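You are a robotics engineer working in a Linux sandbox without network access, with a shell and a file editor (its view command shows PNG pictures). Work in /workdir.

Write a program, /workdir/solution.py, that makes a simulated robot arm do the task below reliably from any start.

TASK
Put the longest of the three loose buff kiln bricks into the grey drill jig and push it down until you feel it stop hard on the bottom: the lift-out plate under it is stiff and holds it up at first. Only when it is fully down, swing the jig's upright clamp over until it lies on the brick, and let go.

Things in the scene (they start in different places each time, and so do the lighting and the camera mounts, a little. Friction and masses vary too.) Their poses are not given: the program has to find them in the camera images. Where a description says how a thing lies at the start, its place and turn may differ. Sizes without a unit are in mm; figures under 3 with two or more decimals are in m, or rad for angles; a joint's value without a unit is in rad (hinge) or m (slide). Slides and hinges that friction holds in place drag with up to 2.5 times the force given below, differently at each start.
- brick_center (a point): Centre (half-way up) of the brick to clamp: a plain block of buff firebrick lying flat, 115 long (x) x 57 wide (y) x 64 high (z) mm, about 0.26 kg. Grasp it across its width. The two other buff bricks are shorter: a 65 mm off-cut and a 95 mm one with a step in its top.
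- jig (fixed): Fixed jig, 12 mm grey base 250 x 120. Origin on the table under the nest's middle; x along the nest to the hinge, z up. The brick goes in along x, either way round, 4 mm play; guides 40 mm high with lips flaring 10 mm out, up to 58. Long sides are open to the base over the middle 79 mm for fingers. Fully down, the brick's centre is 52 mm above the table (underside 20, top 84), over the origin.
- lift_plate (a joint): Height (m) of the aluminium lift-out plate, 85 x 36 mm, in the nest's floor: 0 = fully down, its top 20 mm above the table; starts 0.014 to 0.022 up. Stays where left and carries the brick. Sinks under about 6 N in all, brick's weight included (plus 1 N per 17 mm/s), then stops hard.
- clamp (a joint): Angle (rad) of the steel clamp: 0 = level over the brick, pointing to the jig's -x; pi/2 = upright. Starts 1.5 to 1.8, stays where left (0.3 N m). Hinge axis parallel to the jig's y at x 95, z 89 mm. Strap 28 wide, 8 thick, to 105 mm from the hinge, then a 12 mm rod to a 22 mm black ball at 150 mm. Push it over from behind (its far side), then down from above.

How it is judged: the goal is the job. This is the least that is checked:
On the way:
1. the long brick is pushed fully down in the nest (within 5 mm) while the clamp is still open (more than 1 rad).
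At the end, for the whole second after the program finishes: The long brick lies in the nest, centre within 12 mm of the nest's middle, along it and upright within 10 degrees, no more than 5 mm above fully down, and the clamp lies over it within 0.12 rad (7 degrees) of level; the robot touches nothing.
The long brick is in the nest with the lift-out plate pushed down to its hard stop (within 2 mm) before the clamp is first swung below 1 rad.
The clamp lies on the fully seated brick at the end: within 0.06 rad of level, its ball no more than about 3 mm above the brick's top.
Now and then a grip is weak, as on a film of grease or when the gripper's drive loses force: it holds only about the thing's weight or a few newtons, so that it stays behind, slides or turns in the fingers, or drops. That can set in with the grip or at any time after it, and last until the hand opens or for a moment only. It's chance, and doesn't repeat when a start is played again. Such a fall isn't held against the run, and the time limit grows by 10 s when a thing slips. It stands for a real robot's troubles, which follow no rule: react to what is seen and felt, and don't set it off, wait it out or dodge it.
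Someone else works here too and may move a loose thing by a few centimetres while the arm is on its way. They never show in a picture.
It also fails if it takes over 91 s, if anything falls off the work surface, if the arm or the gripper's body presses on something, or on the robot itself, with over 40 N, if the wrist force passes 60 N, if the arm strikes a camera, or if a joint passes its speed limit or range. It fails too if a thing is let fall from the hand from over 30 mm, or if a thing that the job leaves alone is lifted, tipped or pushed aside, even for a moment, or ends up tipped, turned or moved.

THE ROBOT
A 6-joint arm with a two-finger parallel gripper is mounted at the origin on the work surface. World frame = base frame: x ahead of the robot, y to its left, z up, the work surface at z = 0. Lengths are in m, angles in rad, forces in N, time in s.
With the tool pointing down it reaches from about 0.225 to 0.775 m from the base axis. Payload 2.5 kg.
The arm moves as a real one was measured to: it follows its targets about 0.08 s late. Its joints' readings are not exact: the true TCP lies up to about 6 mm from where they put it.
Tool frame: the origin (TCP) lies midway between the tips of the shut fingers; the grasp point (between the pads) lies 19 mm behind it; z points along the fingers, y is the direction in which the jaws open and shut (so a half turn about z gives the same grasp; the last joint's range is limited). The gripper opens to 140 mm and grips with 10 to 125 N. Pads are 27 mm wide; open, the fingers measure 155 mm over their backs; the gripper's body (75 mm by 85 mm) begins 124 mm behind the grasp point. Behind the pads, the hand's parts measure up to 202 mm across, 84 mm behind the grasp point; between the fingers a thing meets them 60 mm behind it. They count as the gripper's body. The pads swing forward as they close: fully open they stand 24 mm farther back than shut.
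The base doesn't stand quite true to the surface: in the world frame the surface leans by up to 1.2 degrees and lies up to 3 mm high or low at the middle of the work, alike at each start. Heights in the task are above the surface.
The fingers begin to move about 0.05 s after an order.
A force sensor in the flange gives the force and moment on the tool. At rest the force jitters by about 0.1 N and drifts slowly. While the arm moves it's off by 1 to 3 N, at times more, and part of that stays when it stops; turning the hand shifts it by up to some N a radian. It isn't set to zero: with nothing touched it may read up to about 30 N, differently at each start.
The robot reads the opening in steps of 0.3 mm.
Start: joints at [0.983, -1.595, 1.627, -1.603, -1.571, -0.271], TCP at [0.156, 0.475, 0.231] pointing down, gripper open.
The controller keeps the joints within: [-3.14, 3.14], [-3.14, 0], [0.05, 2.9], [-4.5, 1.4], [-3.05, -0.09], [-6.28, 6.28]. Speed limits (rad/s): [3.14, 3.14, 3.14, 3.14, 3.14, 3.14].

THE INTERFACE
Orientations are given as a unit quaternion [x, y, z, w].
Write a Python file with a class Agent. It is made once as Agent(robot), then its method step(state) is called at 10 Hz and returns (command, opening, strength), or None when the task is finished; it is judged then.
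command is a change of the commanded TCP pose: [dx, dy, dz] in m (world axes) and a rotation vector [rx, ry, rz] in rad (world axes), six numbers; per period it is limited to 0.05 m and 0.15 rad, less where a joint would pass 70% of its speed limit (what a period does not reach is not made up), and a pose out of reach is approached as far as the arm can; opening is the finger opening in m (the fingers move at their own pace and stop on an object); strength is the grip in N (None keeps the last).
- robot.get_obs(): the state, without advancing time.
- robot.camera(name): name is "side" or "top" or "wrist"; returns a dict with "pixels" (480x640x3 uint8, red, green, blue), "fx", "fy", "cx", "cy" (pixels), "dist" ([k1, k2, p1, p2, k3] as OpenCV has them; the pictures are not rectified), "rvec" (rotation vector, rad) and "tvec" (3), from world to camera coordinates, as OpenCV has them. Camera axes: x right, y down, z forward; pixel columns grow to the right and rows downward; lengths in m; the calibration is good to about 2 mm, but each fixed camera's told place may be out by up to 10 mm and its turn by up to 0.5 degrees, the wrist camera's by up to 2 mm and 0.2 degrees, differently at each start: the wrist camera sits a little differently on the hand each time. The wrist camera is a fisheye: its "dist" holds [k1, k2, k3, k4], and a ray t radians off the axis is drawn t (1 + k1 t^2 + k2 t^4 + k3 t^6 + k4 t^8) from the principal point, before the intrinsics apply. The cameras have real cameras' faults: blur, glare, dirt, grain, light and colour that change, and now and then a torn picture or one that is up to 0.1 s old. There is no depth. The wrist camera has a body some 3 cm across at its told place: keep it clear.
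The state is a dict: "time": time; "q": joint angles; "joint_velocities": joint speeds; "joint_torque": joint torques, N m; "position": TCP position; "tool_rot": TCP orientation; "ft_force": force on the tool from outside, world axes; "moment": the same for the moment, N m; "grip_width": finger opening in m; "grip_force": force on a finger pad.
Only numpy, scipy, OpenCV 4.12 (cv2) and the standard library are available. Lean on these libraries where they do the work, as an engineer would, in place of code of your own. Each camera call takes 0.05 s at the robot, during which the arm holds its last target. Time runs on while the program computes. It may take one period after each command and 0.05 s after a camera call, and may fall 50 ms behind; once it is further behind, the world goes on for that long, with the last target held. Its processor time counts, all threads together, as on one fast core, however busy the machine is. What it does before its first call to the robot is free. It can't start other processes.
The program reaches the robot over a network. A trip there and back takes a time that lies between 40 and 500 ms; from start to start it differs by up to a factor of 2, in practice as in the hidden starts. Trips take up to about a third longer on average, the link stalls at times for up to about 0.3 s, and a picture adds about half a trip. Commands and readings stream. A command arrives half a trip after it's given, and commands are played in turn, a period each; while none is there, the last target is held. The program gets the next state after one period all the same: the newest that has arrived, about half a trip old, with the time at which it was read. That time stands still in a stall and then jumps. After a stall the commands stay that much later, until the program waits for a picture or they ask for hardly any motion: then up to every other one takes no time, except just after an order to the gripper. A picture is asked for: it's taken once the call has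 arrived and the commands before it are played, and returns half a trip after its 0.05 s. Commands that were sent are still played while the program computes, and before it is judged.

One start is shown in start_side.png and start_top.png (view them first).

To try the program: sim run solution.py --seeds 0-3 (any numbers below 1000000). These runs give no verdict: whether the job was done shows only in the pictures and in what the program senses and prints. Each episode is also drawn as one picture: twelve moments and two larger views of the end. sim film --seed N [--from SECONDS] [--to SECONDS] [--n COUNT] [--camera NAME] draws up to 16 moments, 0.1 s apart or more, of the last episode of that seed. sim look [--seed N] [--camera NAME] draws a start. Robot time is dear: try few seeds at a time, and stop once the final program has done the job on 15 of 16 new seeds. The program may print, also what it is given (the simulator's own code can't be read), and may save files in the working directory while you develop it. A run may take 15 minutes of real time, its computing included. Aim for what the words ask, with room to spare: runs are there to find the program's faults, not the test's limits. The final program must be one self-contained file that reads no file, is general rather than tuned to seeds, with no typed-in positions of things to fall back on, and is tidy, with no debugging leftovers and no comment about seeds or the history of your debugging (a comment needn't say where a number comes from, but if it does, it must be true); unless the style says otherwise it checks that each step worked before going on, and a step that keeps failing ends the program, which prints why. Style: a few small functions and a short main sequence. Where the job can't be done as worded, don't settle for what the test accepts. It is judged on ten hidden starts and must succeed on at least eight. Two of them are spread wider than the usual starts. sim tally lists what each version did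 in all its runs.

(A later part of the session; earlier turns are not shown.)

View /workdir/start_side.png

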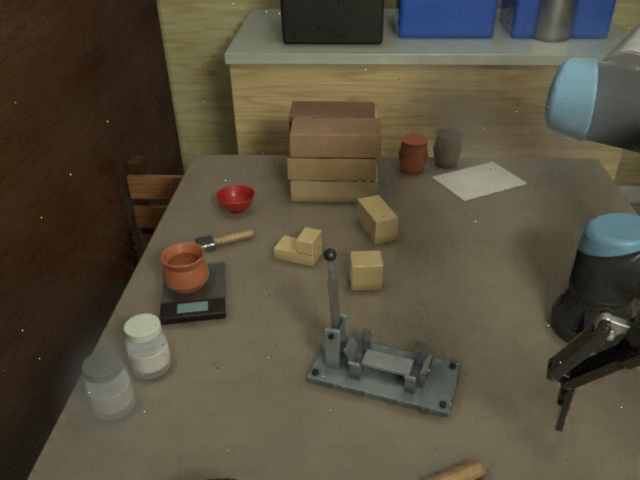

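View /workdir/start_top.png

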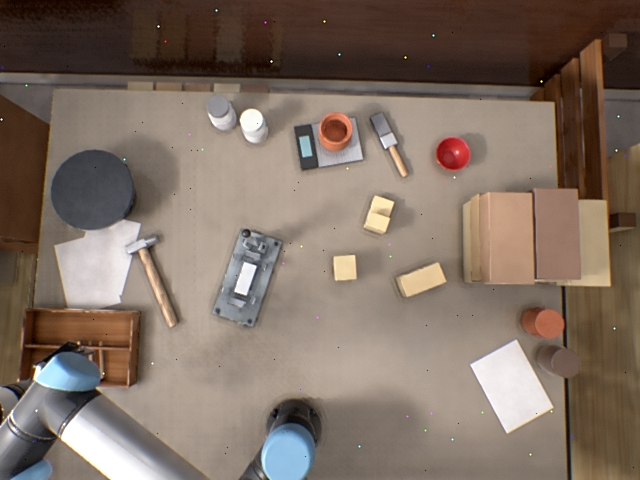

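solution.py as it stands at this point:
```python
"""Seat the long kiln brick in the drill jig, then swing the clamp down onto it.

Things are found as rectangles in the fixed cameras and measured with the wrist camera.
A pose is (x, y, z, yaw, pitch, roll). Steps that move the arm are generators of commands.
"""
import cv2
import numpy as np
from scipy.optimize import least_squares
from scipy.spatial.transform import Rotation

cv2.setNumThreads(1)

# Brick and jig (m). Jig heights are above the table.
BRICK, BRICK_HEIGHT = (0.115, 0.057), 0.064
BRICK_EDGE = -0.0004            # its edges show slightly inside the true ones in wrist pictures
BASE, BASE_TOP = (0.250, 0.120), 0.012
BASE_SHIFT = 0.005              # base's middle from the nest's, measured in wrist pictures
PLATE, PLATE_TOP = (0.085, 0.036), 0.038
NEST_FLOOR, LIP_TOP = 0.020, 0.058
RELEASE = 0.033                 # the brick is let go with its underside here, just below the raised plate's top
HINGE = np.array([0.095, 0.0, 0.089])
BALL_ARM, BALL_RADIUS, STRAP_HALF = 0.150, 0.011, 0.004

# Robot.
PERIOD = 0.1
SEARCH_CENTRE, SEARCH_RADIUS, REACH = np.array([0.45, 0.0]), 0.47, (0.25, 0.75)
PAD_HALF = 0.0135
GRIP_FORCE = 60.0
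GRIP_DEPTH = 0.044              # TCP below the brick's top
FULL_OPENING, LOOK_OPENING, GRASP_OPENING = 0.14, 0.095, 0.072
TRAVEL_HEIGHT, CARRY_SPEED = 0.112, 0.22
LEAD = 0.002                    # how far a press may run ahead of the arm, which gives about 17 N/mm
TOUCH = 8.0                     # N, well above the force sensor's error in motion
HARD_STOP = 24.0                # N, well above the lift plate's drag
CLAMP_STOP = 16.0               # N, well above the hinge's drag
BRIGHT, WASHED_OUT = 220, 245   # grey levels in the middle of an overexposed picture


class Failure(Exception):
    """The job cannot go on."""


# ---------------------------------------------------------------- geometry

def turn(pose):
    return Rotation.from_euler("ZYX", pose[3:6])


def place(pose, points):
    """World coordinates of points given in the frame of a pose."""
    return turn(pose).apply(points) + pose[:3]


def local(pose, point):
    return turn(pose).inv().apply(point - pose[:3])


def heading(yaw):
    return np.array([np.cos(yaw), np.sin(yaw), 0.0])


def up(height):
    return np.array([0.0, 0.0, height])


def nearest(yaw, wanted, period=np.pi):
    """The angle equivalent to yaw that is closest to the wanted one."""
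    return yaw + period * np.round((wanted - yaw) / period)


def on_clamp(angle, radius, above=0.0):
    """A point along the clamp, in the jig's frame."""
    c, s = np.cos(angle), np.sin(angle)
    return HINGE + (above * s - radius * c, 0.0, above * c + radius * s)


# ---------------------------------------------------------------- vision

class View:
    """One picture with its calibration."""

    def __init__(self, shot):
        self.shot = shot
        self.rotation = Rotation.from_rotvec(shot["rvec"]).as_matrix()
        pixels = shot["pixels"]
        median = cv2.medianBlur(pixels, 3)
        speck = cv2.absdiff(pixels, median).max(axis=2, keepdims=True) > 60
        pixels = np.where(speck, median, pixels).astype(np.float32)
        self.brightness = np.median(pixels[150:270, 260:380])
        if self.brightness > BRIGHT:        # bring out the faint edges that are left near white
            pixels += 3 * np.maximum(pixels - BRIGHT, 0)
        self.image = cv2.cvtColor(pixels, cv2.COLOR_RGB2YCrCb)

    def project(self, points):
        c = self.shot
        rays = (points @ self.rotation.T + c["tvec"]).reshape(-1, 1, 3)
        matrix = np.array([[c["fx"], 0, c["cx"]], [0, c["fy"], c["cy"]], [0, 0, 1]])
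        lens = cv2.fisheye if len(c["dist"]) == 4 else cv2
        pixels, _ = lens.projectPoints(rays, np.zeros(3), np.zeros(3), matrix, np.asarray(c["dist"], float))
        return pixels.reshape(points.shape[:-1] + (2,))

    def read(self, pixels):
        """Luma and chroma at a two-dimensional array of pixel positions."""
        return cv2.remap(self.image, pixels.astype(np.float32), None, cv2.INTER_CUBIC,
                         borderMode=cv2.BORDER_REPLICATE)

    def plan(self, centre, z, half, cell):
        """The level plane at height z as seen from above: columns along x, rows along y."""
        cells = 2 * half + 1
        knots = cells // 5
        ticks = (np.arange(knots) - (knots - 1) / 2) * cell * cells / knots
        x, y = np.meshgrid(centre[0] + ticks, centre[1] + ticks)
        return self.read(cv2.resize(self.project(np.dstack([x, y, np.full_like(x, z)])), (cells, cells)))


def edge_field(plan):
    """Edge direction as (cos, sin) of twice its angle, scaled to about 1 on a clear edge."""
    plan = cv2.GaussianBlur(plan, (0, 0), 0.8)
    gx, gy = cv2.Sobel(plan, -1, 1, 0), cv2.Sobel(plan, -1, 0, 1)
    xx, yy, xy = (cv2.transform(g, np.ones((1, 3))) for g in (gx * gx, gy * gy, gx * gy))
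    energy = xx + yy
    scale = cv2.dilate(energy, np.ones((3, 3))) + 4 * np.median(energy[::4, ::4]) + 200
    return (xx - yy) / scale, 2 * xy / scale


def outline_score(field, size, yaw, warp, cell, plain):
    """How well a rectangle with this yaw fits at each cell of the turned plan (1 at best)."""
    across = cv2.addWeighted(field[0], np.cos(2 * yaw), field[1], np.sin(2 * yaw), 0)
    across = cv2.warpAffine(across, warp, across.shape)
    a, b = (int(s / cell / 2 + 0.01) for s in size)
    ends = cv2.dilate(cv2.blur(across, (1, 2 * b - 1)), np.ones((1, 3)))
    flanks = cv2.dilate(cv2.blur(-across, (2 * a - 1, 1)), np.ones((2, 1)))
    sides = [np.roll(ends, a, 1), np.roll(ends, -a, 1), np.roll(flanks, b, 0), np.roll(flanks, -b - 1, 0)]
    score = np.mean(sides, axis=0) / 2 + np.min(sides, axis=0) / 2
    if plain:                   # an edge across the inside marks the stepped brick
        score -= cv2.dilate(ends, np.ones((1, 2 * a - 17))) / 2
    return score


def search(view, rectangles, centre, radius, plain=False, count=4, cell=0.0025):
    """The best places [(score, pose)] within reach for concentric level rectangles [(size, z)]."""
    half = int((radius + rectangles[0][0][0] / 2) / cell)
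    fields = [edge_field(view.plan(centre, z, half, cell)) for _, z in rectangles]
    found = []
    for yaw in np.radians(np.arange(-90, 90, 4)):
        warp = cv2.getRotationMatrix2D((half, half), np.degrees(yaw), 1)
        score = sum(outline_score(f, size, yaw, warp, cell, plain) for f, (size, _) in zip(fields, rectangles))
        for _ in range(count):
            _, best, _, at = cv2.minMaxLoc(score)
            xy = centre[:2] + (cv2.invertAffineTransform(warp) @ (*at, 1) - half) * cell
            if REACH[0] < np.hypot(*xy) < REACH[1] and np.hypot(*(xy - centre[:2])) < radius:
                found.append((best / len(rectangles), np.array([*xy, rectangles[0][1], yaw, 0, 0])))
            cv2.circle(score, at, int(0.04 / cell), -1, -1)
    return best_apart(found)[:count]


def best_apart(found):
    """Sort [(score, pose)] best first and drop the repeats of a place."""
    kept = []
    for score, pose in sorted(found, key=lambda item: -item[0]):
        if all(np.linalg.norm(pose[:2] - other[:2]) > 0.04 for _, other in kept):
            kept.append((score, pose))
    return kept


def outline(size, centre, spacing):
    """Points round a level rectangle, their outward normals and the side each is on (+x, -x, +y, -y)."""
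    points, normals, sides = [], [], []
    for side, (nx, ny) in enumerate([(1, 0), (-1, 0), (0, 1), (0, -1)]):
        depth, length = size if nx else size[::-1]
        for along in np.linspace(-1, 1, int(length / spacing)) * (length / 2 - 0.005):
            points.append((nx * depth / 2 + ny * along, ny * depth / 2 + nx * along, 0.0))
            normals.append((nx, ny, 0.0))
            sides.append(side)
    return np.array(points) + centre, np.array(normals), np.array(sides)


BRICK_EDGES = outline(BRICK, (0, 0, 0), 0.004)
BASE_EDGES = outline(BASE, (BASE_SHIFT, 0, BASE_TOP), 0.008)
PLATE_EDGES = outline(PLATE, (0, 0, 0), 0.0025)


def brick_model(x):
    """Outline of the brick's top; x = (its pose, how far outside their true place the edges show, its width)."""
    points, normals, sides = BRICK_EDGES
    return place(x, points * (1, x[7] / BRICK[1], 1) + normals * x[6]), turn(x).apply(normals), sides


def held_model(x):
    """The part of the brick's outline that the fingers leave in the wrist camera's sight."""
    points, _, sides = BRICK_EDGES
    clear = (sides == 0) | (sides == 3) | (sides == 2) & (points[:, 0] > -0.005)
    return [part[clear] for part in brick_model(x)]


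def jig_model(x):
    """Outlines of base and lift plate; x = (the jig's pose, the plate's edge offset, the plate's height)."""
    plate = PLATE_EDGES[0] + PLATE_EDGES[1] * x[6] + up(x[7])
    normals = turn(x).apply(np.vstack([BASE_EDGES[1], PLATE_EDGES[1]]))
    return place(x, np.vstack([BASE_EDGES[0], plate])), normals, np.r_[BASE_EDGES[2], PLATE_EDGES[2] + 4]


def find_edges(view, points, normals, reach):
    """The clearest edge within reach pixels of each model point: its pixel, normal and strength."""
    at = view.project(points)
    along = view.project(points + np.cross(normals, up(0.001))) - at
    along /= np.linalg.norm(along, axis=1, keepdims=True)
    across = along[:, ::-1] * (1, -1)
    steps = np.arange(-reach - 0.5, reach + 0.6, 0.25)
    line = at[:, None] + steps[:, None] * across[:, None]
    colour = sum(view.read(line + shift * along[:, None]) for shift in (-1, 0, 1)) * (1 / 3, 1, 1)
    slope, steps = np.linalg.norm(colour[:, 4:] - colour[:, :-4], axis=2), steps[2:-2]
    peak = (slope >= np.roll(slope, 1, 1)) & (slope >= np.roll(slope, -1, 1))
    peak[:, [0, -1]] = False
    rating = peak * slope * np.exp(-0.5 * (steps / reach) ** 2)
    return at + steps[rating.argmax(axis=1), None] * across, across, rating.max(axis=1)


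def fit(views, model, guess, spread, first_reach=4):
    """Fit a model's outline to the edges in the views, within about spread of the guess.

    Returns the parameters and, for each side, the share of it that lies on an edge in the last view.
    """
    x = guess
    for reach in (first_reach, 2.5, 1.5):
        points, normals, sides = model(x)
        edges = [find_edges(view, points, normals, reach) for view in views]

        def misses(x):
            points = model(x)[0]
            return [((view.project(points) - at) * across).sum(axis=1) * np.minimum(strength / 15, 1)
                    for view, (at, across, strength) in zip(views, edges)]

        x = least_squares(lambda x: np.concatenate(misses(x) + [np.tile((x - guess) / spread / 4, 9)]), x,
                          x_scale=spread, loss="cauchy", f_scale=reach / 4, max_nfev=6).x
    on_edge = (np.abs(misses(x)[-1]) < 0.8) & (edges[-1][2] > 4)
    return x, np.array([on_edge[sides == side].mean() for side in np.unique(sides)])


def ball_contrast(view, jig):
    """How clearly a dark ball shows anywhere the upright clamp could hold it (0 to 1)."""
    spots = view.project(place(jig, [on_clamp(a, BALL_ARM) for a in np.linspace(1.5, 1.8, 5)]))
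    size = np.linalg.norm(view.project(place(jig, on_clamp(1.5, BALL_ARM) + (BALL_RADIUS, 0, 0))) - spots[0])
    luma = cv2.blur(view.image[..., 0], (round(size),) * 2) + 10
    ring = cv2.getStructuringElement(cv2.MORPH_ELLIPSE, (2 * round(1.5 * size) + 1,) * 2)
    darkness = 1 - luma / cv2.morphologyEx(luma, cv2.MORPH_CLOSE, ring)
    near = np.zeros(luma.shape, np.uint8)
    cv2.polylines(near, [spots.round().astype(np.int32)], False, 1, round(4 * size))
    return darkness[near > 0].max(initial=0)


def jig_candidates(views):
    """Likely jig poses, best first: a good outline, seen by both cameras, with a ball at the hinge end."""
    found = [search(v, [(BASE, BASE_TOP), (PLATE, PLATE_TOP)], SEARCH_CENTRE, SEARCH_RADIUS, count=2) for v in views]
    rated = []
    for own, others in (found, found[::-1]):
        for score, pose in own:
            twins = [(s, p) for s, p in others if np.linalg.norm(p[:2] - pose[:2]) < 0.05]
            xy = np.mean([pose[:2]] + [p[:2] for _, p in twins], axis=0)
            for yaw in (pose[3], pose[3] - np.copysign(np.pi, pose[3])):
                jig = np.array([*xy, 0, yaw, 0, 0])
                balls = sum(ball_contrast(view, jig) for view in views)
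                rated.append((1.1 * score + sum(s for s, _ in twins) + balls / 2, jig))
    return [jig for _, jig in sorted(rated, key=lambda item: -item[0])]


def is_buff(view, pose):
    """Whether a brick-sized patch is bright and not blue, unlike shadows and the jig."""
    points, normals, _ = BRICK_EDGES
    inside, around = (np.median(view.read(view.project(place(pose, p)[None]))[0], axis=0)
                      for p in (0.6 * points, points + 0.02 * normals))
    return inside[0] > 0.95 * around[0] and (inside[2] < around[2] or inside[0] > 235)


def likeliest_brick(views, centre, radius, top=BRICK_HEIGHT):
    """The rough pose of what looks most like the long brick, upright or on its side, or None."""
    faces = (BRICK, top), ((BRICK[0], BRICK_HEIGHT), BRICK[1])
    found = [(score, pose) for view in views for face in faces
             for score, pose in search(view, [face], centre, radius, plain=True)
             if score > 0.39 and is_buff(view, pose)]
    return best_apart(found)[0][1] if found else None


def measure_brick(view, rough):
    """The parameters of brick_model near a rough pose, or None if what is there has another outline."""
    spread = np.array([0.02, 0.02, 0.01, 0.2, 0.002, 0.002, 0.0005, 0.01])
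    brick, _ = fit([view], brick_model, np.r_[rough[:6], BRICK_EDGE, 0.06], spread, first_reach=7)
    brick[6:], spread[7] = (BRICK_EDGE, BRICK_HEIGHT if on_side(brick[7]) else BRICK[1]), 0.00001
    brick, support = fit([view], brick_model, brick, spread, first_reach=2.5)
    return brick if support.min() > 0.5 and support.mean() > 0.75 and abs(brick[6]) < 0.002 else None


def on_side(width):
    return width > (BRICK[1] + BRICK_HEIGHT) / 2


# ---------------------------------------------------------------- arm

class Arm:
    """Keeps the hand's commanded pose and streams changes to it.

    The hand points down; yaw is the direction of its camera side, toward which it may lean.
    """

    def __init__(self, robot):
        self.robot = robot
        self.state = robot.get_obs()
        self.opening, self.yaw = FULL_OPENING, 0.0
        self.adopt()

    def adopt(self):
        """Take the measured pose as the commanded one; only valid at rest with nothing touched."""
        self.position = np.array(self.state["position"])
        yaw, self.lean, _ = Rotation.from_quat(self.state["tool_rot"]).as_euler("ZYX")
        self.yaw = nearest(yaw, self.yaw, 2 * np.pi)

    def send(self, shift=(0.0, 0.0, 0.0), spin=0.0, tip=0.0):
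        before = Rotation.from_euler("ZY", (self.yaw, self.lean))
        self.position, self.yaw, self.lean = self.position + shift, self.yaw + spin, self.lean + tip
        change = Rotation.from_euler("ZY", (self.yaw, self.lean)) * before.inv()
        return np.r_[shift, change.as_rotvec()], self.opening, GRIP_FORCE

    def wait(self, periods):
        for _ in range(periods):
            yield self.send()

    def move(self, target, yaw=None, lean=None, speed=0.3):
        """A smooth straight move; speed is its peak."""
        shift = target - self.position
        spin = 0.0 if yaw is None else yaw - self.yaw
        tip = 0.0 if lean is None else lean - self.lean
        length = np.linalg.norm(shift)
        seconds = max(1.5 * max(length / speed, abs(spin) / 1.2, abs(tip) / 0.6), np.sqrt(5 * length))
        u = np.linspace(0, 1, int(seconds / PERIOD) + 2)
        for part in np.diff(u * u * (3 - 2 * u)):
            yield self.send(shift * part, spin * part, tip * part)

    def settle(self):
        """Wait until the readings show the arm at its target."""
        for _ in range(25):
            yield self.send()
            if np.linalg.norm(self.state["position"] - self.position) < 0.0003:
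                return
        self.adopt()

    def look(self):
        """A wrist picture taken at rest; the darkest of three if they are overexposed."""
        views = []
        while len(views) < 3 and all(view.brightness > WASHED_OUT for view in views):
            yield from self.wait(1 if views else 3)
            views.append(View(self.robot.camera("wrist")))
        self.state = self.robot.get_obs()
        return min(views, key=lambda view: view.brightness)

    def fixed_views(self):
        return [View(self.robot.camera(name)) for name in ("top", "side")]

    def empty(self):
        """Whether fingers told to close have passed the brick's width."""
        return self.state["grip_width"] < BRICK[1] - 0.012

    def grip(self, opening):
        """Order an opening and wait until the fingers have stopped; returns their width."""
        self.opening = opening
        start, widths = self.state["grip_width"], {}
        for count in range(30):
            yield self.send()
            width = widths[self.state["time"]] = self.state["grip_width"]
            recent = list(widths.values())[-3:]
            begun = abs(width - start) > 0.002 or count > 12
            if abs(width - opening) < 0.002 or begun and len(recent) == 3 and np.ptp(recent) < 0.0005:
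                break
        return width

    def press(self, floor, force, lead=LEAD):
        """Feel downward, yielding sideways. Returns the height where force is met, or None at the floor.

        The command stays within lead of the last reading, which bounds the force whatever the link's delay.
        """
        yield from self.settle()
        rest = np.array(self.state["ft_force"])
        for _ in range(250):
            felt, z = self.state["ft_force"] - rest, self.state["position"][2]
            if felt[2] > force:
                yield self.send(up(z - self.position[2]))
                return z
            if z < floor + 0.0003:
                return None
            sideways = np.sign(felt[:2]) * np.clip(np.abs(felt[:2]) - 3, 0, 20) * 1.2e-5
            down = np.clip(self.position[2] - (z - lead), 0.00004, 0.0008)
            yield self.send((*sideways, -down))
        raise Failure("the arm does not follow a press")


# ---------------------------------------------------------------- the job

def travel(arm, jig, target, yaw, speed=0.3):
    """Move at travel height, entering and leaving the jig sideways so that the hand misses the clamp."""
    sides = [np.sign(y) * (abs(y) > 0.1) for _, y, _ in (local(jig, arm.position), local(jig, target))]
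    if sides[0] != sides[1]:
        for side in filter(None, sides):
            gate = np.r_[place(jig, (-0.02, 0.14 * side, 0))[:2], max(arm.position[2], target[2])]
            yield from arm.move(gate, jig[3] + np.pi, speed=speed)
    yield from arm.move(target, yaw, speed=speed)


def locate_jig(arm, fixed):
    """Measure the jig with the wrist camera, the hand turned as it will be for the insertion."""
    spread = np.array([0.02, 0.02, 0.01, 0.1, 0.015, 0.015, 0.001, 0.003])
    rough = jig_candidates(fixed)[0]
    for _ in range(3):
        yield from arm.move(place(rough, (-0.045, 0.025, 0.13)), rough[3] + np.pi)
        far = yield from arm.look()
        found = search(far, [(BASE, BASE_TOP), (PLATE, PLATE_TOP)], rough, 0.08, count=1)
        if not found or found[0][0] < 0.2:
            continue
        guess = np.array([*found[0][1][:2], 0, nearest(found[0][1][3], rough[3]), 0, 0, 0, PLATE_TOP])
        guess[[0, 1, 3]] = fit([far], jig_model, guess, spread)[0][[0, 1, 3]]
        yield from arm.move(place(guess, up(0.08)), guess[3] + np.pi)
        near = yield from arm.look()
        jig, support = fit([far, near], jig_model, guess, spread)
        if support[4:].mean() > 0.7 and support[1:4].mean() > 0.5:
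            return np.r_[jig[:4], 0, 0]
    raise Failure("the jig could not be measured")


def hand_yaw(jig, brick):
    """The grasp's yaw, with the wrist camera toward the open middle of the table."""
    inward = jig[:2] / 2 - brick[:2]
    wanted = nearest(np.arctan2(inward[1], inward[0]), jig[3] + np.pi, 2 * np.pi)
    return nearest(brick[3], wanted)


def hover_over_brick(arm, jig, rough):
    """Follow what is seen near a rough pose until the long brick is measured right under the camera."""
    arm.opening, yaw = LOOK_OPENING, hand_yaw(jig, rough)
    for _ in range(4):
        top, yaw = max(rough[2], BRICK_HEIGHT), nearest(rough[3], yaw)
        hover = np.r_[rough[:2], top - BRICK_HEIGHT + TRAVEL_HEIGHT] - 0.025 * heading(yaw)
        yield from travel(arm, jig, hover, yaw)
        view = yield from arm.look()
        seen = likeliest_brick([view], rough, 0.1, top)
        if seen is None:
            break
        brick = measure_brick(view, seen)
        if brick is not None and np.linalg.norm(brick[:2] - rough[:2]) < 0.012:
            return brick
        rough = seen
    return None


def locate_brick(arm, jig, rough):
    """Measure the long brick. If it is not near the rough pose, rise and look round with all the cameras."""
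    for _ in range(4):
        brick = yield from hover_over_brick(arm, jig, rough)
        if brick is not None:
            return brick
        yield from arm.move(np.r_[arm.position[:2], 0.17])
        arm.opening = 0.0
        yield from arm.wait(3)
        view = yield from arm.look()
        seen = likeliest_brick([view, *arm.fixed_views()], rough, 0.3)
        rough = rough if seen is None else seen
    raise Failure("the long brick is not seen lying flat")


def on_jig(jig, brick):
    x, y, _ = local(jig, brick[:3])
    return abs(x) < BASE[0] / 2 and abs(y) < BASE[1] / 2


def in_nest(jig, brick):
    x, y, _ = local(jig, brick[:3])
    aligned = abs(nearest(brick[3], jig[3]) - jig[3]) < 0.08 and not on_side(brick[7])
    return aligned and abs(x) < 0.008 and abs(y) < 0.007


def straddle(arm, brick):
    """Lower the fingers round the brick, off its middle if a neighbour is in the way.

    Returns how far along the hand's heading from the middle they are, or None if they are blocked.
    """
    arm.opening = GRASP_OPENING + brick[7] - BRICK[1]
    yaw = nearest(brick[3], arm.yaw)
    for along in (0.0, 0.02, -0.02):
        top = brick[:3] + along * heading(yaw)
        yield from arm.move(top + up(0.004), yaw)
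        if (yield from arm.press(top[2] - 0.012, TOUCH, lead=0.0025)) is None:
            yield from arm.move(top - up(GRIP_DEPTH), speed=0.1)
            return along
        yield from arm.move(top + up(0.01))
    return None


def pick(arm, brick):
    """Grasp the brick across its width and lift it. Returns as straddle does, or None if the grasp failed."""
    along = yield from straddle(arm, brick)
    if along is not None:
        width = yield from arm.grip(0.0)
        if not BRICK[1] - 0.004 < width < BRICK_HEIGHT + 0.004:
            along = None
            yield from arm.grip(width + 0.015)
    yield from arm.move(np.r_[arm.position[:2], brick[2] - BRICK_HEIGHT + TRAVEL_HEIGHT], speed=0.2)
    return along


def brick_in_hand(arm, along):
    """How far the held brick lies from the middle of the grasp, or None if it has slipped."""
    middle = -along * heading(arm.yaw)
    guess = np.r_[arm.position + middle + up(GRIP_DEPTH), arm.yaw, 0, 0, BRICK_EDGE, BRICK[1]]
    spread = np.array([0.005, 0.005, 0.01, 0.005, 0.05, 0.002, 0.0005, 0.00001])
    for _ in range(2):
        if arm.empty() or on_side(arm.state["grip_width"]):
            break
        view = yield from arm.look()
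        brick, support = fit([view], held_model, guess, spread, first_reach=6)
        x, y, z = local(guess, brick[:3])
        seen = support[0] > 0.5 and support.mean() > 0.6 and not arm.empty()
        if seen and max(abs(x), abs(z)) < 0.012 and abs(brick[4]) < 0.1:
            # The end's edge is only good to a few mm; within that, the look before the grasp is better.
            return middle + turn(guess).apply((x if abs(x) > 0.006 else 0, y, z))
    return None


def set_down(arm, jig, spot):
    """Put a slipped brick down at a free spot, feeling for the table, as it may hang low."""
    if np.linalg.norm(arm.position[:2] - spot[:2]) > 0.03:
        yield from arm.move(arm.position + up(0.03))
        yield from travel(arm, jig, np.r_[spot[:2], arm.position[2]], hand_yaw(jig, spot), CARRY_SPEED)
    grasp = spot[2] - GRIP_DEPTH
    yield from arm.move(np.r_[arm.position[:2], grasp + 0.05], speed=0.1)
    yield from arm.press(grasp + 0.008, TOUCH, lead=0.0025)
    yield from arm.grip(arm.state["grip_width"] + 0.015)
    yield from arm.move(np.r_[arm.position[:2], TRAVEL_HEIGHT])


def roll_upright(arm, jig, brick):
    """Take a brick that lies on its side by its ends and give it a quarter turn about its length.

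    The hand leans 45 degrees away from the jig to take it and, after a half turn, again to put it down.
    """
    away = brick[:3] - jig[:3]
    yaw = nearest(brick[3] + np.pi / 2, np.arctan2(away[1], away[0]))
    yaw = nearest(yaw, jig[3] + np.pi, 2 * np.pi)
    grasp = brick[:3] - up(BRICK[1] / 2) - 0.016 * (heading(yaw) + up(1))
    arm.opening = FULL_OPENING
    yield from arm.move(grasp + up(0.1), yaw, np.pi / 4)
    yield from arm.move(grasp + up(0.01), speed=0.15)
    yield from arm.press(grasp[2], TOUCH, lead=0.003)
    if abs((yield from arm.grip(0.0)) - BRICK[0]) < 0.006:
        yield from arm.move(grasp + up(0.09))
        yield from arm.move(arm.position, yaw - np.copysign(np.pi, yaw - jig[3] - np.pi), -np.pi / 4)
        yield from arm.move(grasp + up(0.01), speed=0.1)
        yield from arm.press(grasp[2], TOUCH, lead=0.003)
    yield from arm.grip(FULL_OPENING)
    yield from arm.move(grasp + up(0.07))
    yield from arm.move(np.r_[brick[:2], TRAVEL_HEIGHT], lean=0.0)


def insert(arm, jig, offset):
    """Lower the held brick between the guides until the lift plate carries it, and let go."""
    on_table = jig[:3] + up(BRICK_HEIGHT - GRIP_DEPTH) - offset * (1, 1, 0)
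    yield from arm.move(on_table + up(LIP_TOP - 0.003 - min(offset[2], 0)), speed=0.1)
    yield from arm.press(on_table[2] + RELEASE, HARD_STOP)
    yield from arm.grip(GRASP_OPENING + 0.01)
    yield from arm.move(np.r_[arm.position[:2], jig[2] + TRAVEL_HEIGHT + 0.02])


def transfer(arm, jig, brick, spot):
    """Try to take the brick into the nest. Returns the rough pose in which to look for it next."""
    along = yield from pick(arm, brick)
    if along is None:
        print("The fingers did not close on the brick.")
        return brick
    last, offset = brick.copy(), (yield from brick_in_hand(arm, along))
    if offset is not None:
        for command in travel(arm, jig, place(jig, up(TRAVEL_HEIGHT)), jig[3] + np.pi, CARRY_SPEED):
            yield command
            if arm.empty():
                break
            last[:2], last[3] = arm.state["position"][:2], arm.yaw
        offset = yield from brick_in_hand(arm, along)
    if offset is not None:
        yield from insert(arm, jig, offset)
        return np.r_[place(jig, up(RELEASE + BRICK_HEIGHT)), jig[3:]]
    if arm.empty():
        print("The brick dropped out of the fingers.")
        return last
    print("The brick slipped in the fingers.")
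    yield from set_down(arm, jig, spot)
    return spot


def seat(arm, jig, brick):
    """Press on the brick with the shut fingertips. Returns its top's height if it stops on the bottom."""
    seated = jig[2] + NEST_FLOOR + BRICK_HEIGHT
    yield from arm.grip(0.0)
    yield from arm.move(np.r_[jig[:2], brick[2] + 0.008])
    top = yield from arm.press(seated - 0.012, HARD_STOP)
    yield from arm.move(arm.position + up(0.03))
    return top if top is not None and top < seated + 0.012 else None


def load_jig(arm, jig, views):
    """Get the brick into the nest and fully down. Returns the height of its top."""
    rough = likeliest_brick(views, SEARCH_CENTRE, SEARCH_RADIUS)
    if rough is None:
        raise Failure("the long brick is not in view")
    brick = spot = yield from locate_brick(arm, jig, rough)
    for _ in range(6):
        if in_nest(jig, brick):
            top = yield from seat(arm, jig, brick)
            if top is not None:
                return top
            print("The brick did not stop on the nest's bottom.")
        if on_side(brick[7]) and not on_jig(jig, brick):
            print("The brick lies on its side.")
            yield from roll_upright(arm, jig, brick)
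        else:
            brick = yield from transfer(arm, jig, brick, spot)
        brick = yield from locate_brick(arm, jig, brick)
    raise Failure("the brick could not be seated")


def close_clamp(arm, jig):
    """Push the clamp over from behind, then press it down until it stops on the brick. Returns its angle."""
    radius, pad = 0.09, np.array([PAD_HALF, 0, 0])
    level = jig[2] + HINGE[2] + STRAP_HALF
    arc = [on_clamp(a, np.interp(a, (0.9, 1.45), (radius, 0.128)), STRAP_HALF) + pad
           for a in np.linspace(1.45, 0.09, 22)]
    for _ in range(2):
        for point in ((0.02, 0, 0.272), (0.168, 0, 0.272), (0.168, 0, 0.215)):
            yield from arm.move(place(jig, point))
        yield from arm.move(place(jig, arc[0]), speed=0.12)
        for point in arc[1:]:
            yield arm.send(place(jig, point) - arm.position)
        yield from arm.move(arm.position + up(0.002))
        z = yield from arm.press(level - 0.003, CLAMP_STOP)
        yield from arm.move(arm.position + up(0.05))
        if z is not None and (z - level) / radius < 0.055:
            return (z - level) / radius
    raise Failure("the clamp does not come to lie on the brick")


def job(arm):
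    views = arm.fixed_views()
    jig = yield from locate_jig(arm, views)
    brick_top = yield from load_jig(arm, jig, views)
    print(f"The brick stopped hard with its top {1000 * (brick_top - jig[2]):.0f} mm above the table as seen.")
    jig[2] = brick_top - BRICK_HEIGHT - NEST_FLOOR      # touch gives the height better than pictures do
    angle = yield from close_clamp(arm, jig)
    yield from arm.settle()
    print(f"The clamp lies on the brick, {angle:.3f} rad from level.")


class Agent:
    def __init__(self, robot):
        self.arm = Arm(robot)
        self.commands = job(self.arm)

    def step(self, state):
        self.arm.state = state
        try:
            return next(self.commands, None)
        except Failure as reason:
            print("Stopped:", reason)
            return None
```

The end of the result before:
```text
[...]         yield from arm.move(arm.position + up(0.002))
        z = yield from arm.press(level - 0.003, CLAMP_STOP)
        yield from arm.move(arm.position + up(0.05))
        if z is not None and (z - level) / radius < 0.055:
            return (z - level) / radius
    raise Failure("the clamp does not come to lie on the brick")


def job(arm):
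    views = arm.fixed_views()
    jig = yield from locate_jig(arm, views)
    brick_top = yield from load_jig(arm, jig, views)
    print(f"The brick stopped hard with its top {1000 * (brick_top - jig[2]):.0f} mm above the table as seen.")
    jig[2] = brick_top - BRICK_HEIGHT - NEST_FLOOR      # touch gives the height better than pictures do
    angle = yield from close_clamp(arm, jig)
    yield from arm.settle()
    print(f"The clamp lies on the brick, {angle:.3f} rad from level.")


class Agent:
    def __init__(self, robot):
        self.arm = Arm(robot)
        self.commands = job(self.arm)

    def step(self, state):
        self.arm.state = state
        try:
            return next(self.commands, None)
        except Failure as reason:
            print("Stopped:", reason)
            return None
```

```bash
cd /workdir; python3 - <<'E'
s=open('solution.py').read()
def rep(a,b):
    global s
    assert a in s,a
    s=s.replace(a,b)
def between(a,b,new):
    global s
    i=s.index(a); j=s.index(b,i); s=s[:i]+new+s[j:]
rep("0.47, (0.25, 0.75)","0.47, (0.225, 0.785)")
rep('''        self.state = self.robot.get_obs()
        return min(views''','''        self.state = self.robot.get_obs()
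        if np.abs(self.state["joint_velocities"]).max() < 0.01 and self.lag() > 0.001:
            self.adopt()        # the controller cut a move short
        return min(views''')
rep('''            if np.linalg.norm(self.state["position"] - self.position) < 0.0003:''','''            if self.lag() < 0.0003:''')
rep('''    def settle(self):
        """Wait until the readings show the arm at its target."""''','''    def lag(self):
        return np.linalg.norm(self.state["position"] - self.position)

    def settle(self):
        """Wait until the readings show the arm at its target, or else go on from where it has got to."""''')
rep('''        for point in ((0.02, 0, 0.272), (0.168, 0, 0.272), (0.168, 0, 0.215)):
            yield from arm.move(place(jig, point))
''','''        for point in OVER_THE_BALL:
            yield from arm.move(place(jig, point))
        yield from arm.settle()
''')
rep("\n\n# Robot.","\nOVER_THE_BALL = (0.02, 0, 0.268), (0.15, 0, 0.268), (0.17, 0, 0.215)    # the TCP's way behind the clamp\n\n# Robot.")
rep('''def jig_candidates(views):
    """Likely jig poses, best first: a good outline''','''def likeliest_jig(views):
    """The jig's rough pose: a good outline''')
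rep("    return [jig for _, jig in sorted(rated, key=lambda item: -item[0])]","    if not rated:\n        raise Failure(\"the jig is not in view\")\n    return max(rated, key=lambda item: item[0])[1]")
rep("jig_candidates(fixed)[0]","likeliest_jig(fixed)")
rep("def likeliest_brick(views, centre, radius, top","def likeliest_brick(views, centre=SEARCH_CENTRE, radius=SEARCH_RADIUS, top")
rep("        brick = yield from hover_over_brick(arm, jig, rough)\n","        brick = None if rough is None else (yield from hover_over_brick(arm, jig, rough))\n")
rep("*arm.fixed_views()], rough, 0.3)","*arm.fixed_views()])")
rep('''    rough = likeliest_brick(views, SEARCH_CENTRE, SEARCH_RADIUS)
    if rough is None:
        raise Failure("the long brick is not in view")
    brick = spot = yield from locate_brick(arm, jig, rough)
''','''    brick = spot = yield from locate_brick(arm, jig, likeliest_brick(views))
''')
rep('''        seen = support[0] > 0.5 and support.mean() > 0.6 and not arm.empty()
''','''        seen = support[0] > 0.5 and support.mean() > 0.6
        if arm.empty():
            break
        if not seen and view.brightness > WASHED_OUT:
            return middle       # nothing to be seen; the brick is checked again in the nest
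''')
rep("        x = least_squares(lambda","        # The prior is split into small terms so that the robust loss does not discount it.\n        x = least_squares(lambda")
rep("while the clamp","while the clamp") if False else None
open('solution.py','w').write(s)
E
cat solution.py tail.py injA.py > iA.py; sim run iA.py --seeds 4
```

```text
seed 4: ran (68.63 s, 1.58 s of it while the program computed)
  peaks (forces smoothed over 0.04 s; joint_speed as a share of its limit): {'wrist_N': 38.86, 'joint_speed': 0.53}
  printed:
    17.5 The brick slipped in the fingers.
    57.1 The brick stopped hard with its top 87 mm above the table as seen.
    67.1 The clamp lies on the brick, 0.037 rad from level.
    67.1 data/r_fee5.pkl
seed 4 drawn, picture: /workdir/pics/film_25_4.png
1 run
```

```bash
cd /workdir; sim run solution.py --seeds 1000-1007
```

```text
seed 1000: ran (47.02 s, 1.74 s of it while the program computed)
  peaks (forces smoothed over 0.04 s; joint_speed as a share of its limit): {'wrist_N': 31.66, 'joint_speed': 0.51}; upsets: ['brick was moved 30 mm at 7.0 s']
  printed:
    The brick stopped hard with its top 86 mm above the table as seen.
    The clamp lies on the brick, 0.036 rad from level.
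seed 1001: ran (59.9 s, 1.54 s of it while the program computed)
  peaks (forces smoothed over 0.04 s; joint_speed as a share of its limit): {'wrist_N': 36.38, 'joint_speed': 0.59}; upsets: ['brick was moved 31 mm at 7.6 s']
  printed:
    The brick dropped out of the fingers.
    The brick stopped hard with its top 87 mm above the table as seen.
    The clamp lies on the brick, 0.034 rad from level.
seed 1002: ran (46.85 s, 1.57 s of it while the program computed)
  peaks (forces smoothed over 0.04 s; joint_speed as a share of its limit): {'wrist_N': 35.49, 'joint_speed': 0.53}
  printed:
    The brick stopped hard with its top 85 mm above the table as seen.
    The clamp lies on the brick, 0.036 rad from level.
seed 1003: ran (44.52 s, 1.53 s of it while the program computed)
  peaks (forces smoothed over 0.04 s; joint_speed as a share of its limit): {'wrist_N': 36.94, 'joint_speed': 0.57}; upsets: ['brick was moved 34 mm at 7.4 s']
  printed:
    The brick stopped hard with its top 88 mm above the table as seen.
    The clamp lies on the brick, 0.034 rad from level.
seed 1004: ran (49.29 s, 1.55 s of it while the program computed)
  peaks (forces smoothed over 0.04 s; joint_speed as a share of its limit): {'wrist_N': 42.94, 'joint_speed': 0.6}; upsets: ['brick was moved 32 mm at 6.0 s']
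  printed:
    The brick stopped hard with its top 84 mm above the table as seen.
    The clamp lies on the brick, 0.034 rad from level.
seed 1005: ran (51.33 s, 1.43 s of it while the program computed)
  peaks (forces smoothed over 0.04 s; joint_speed as a share of its limit): {'wrist_N': 29.45, 'joint_speed': 0.54}
  printed:
    The brick stopped hard with its top 88 mm above the table as seen.
    The clamp lies on the brick, 0.037 rad from level.
seed 1006: ran (45.73 s, 1.56 s of it while the program computed)
  peaks (forces smoothed over 0.04 s; joint_speed as a share of its limit): {'wrist_N': 36.71, 'joint_speed': 0.55}; upsets: ['brick was moved 27 mm at 7.9 s']
  printed:
    The brick stopped hard with its top 88 mm above the table as seen.
    The clamp lies on the brick, 0.035 rad from level.
seed 1007: ran (45.94 s, 1.87 s of it while the program computed)
  peaks (forces smoothed over 0.04 s; joint_speed as a share of its limit): {'wrist_N': 30.38, 'joint_speed': 0.51}; upsets: ['brick was moved 19 mm at 6.8 s']
  printed:
    The brick stopped hard with its top 86 mm above the table as seen.
    The clamp lies on the brick, 0.037 rad from level.
seed 1000 drawn, picture: /workdir/pics/film_33_1000.png
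seed 1001 drawn, picture: /workdir/pics/film_33_1001.png
seed 1002 drawn, picture: /workdir/pics/film_33_1002.png
seed 1003 drawn, picture: /workdir/pics/film_33_1003.png
seed 1004 drawn, picture: /workdir/pics/film_33_1004.png
seed 1005 drawn, picture: /workdir/pics/film_33_1005.png
seed 1006 drawn, picture: /workdir/pics/film_33_1006.png
seed 1007 drawn, picture: /workdir/pics/film_33_1007.png
8 run
```

```bash
cd /workdir; sim run solution.py --seeds 1008-1015; sim film --seed 1004 --from 44 --to 49.3 --n 4 --camera side
```

View /workdir/pics/film_33_1001.png

```text
seed 1008: ran (50.86 s, 1.55 s of it while the program computed)
  peaks (forces smoothed over 0.04 s; joint_speed as a share of its limit): {'wrist_N': 32.98, 'joint_speed': 0.48}; upsets: ['brick was moved 19 mm at 9.5 s']
  printed:
    The brick stopped hard with its top 86 mm above the table as seen.
    The clamp lies on the brick, 0.037 rad from level.
seed 1009: ran (45.08 s, 1.7 s of it while the program computed)
  peaks (forces smoothed over 0.04 s; joint_speed as a share of its limit): {'wrist_N': 33.47, 'joint_speed': 0.57}; upsets: ['brick was moved 32 mm at 8.0 s']
  printed:
    The brick stopped hard with its top 88 mm above the table as seen.
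    The clamp lies on the brick, 0.035 rad from level.
seed 1010: ran (44.97 s, 1.57 s of it while the program computed)
  peaks (forces smoothed over 0.04 s; joint_speed as a share of its limit): {'wrist_N': 29.61, 'joint_speed': 0.51}
  printed:
    The brick stopped hard with its top 88 mm above the table as seen.
    The clamp lies on the brick, 0.035 rad from level.
seed 1011: ran (46.73 s, 1.5 s of it while the program computed)
  peaks (forces smoothed over 0.04 s; joint_speed as a share of its limit): {'wrist_N': 35.4, 'joint_speed': 0.52}; upsets: ['brick was moved 32 mm at 8.3 s']
  printed:
    The brick stopped hard with its top 88 mm above the table as seen.
    The clamp lies on the brick, 0.036 rad from level.
seed 1012: ran (46.07 s, 1.59 s of it while the program computed)
  peaks (forces smoothed over 0.04 s; joint_speed as a share of its limit): {'wrist_N': 30.83, 'joint_speed': 0.51}
  printed:
    The brick stopped hard with its top 87 mm above the table as seen.
    The clamp lies on the brick, 0.035 rad from level.
seed 1013: ran (49.82 s, 1.67 s of it while the program computed)
  peaks (forces smoothed over 0.04 s; joint_speed as a share of its limit): {'wrist_N': 29.55, 'joint_speed': 0.55}; upsets: ['brick was moved 30 mm at 8.5 s']
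  printed:
    The brick stopped hard with its top 88 mm above the table as seen.
    The clamp lies on the brick, 0.036 rad from level.
seed 1014: ran (41.87 s, 1.46 s of it while the program computed)
  peaks (forces smoothed over 0.04 s; joint_speed as a share of its limit): {'wrist_N': 34.49, 'joint_speed': 0.54}
  printed:
    The brick stopped hard with its top 86 mm above the table as seen.
    The clamp lies on the brick, 0.036 rad from level.
seed 1015: ran (53.41 s, 1.91 s of it while the program computed)
  peaks (forces smoothed over 0.04 s; joint_speed as a share of its limit): {'wrist_N': 29.57, 'joint_speed': 0.53}; upsets: ['brick was moved 29 mm at 7.3 s']
  printed:
    The brick stopped hard with its top 90 mm above the table as seen.
    The clamp lies on the brick, 0.035 rad from level.
seed 1008 drawn, picture: /workdir/pics/film_41_1008.png
seed 1009 drawn, picture: /workdir/pics/film_41_1009.png
seed 1010 drawn, picture: /workdir/pics/film_41_1010.png
seed 1011 drawn, picture: /workdir/pics/film_41_1011.png
seed 1012 drawn, picture: /workdir/pics/film_41_1012.png
seed 1013 drawn, picture: /workdir/pics/film_41_1013.png
seed 1014 drawn, picture: /workdir/pics/film_41_1014.png
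seed 1015 drawn, picture: /workdir/pics/film_41_1015.png
8 run
picture: /workdir/pics/part_1_1004.png
```

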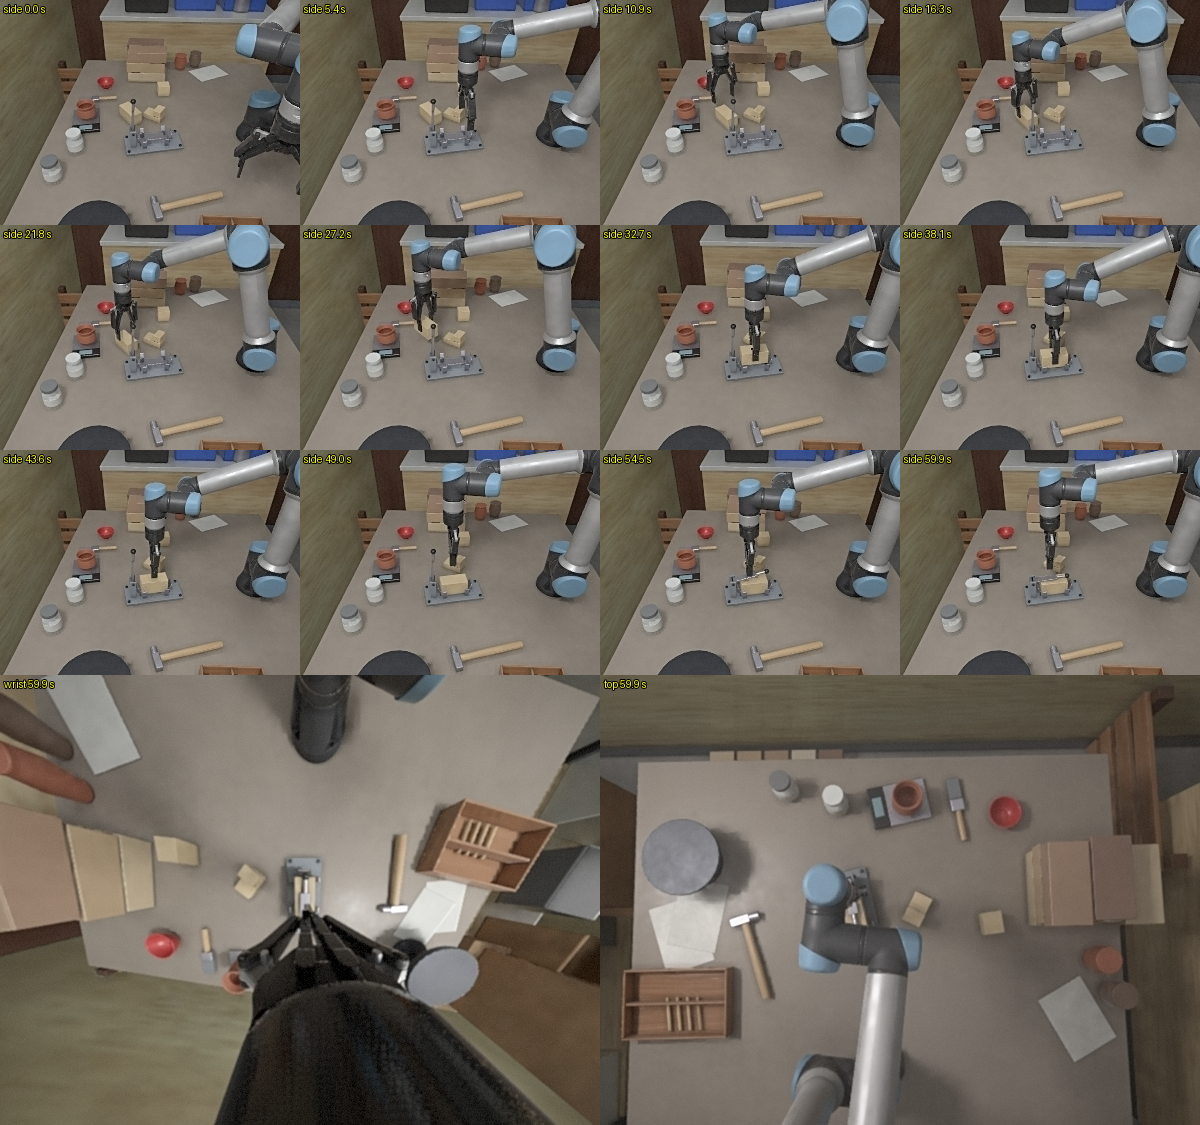

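```bash
cd /workdir; python3 - <<'E'
import cv2,numpy as np,glob
O=[]
for s in range(1000,1016):
    im=cv2.imread(glob.glob(f'pics/film_*_{s}.png')[0])
    a=im[55:185,60:220]; b=im[505:635,960:1120]
    O.append(cv2.resize(np.hstack([a,b]),None,fx=1.55,fy=1.55,interpolation=cv2.INTER_CUBIC))
cv2.imwrite('m.png',np.vstack([np.hstack(O[i:i+4]) for i in range(0,16,4)]))
E
sim tally; grep -n "print(" solution.py; awk 'length>120' solution.py | wc -l; wc -l solution.py
```

View /workdir/m.png

View /workdir/pics/part_1_1004.png

```text
versions 1-3: 3 runs
version 4, dbg.py: 5 runs, on seeds 9-13; peak wrist force 42 N, highest fall 0 mm, largest shift of a thing to be left alone 0 mm
version 5, dbg.py: 8 runs, on seeds 14-21; peak wrist force 41 N, highest fall 0 mm, largest shift of a thing to be left alone 0 mm
version 6, inj7.py: 1 runs, on seeds 7; peak wrist force 30 N, highest fall 71 mm, largest shift of a thing to be left alone 7 mm
version 7, inj22.py: 1 runs, on seeds 22; peak wrist force 12 N, highest fall 55 mm, largest shift of a thing to be left alone 0 mm
version 8, inj24.py: 1 runs, on seeds 24; peak wrist force 9 N, highest fall 55 mm, largest shift of a thing to be left alone 0 mm
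version 9, inj22.py: 1 runs, on seeds 22; peak wrist force 12 N, highest fall 46 mm, largest shift of a thing to be left alone 0 mm
version 10, inj24.py: 1 runs, on seeds 24; peak wrist force 32 N, highest fall 21 mm, largest shift of a thing to be left alone 0 mm
version 11, inj22.py: 1 runs, on seeds 22; peak wrist force 34 N, highest fall 55 mm, largest shift of a thing to be left alone 0 mm
version 12, iA.py: 1 runs, on seeds 4; peak wrist force 63 N, highest fall 0 mm, largest shift of a thing to be left alone 0 mm
version 13, iB.py: 1 runs, on seeds 25; peak wrist force 38 N, highest fall 6 mm, largest shift of a thing to be left alone 0 mm
version 14, iA.py: 1 runs, on seeds 4; peak wrist force 39 N, highest fall 0 mm, largest shift of a thing to be left alone 0 mm
version 15, solution.py as it stands: 16 runs, on seeds 1000-1015; peak wrist force 43 N, highest fall 0 mm, largest shift of a thing to be left alone 0 mm
586:        print("The fingers did not close on the brick.")
600:        print("The brick dropped out of the fingers.")
602:    print("The brick slipped in the fingers.")
625:            print("The brick did not stop on the nest's bottom.")
627:            print("The brick lies on its side.")
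660:    print(f"The brick stopped hard with its top {1000 * (brick_top - jig[2]):.0f} mm above the table as seen.")
664:    print(f"The clamp lies on the brick, {angle:.3f} rad from level.")
677:            print("Stopped:", reason)
0
678 solution.py
```

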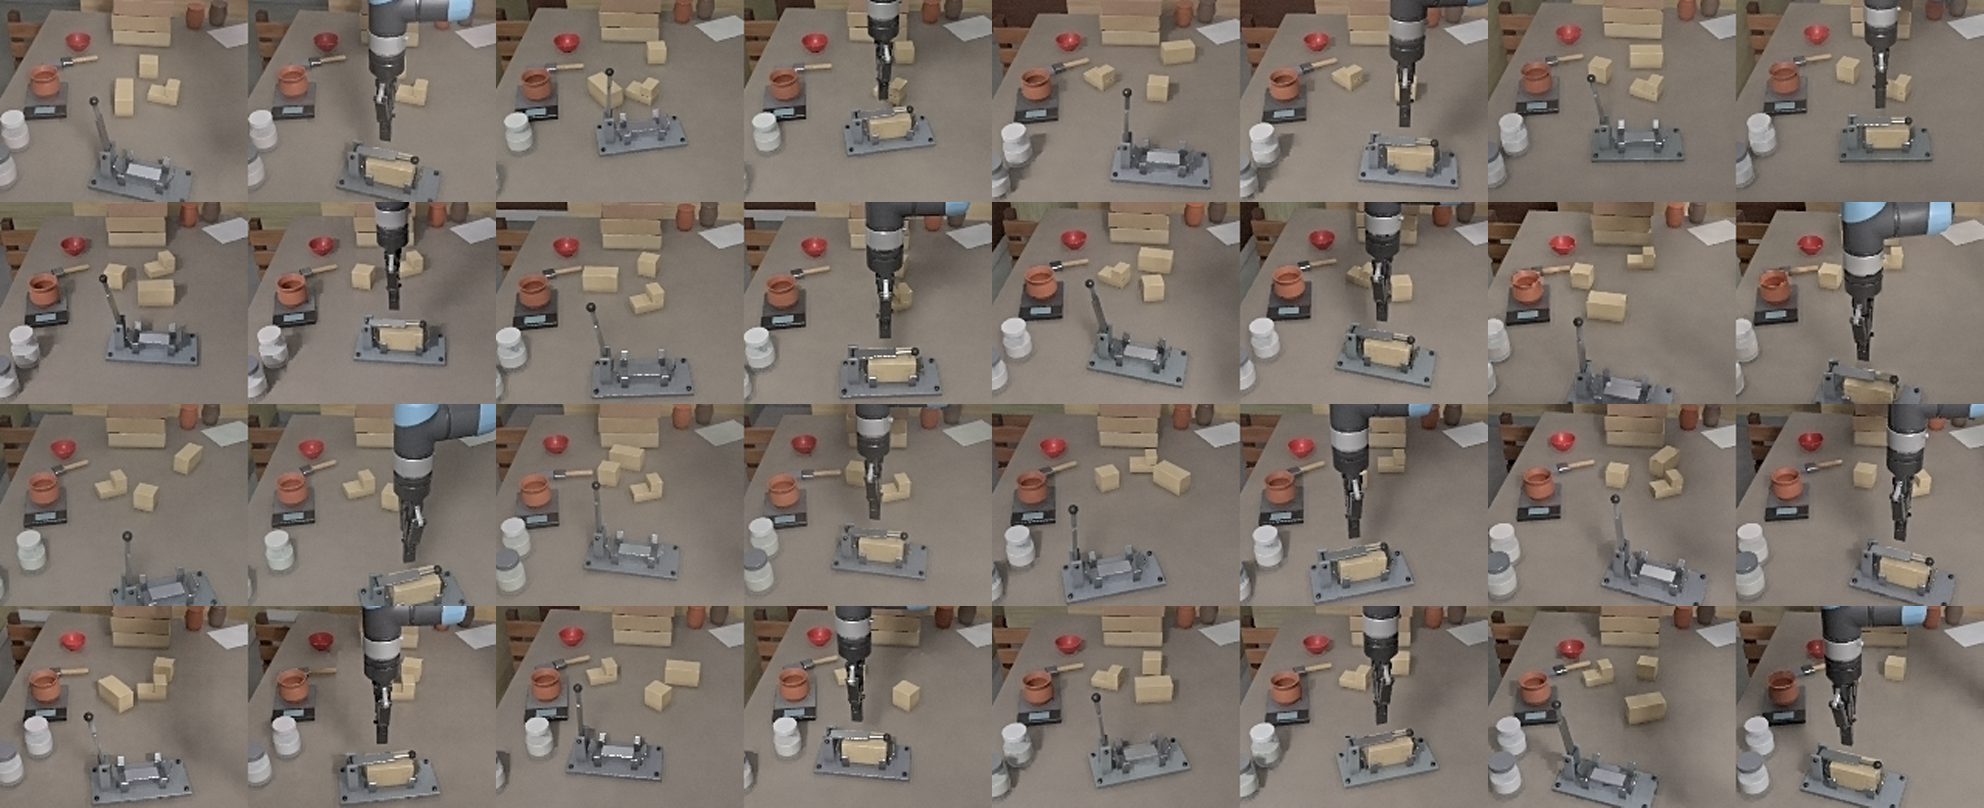

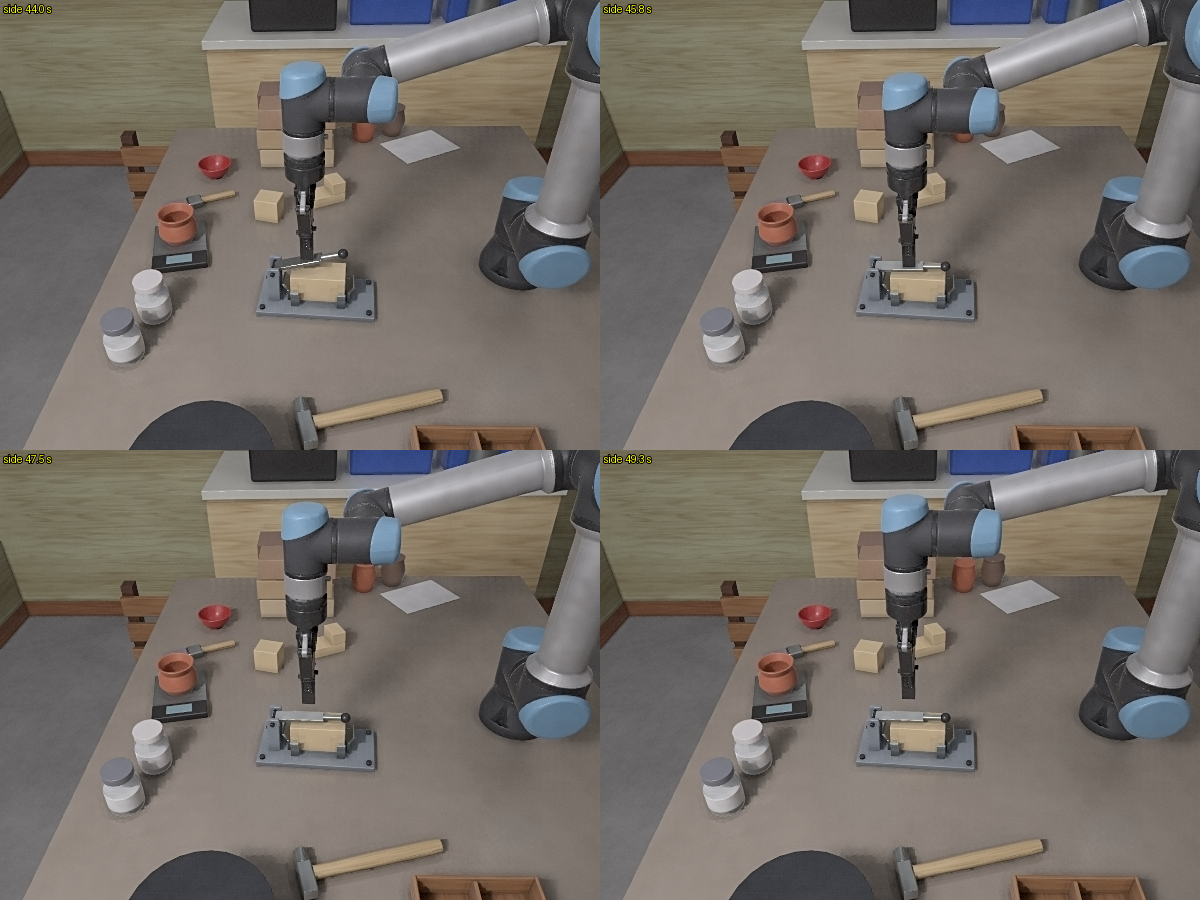

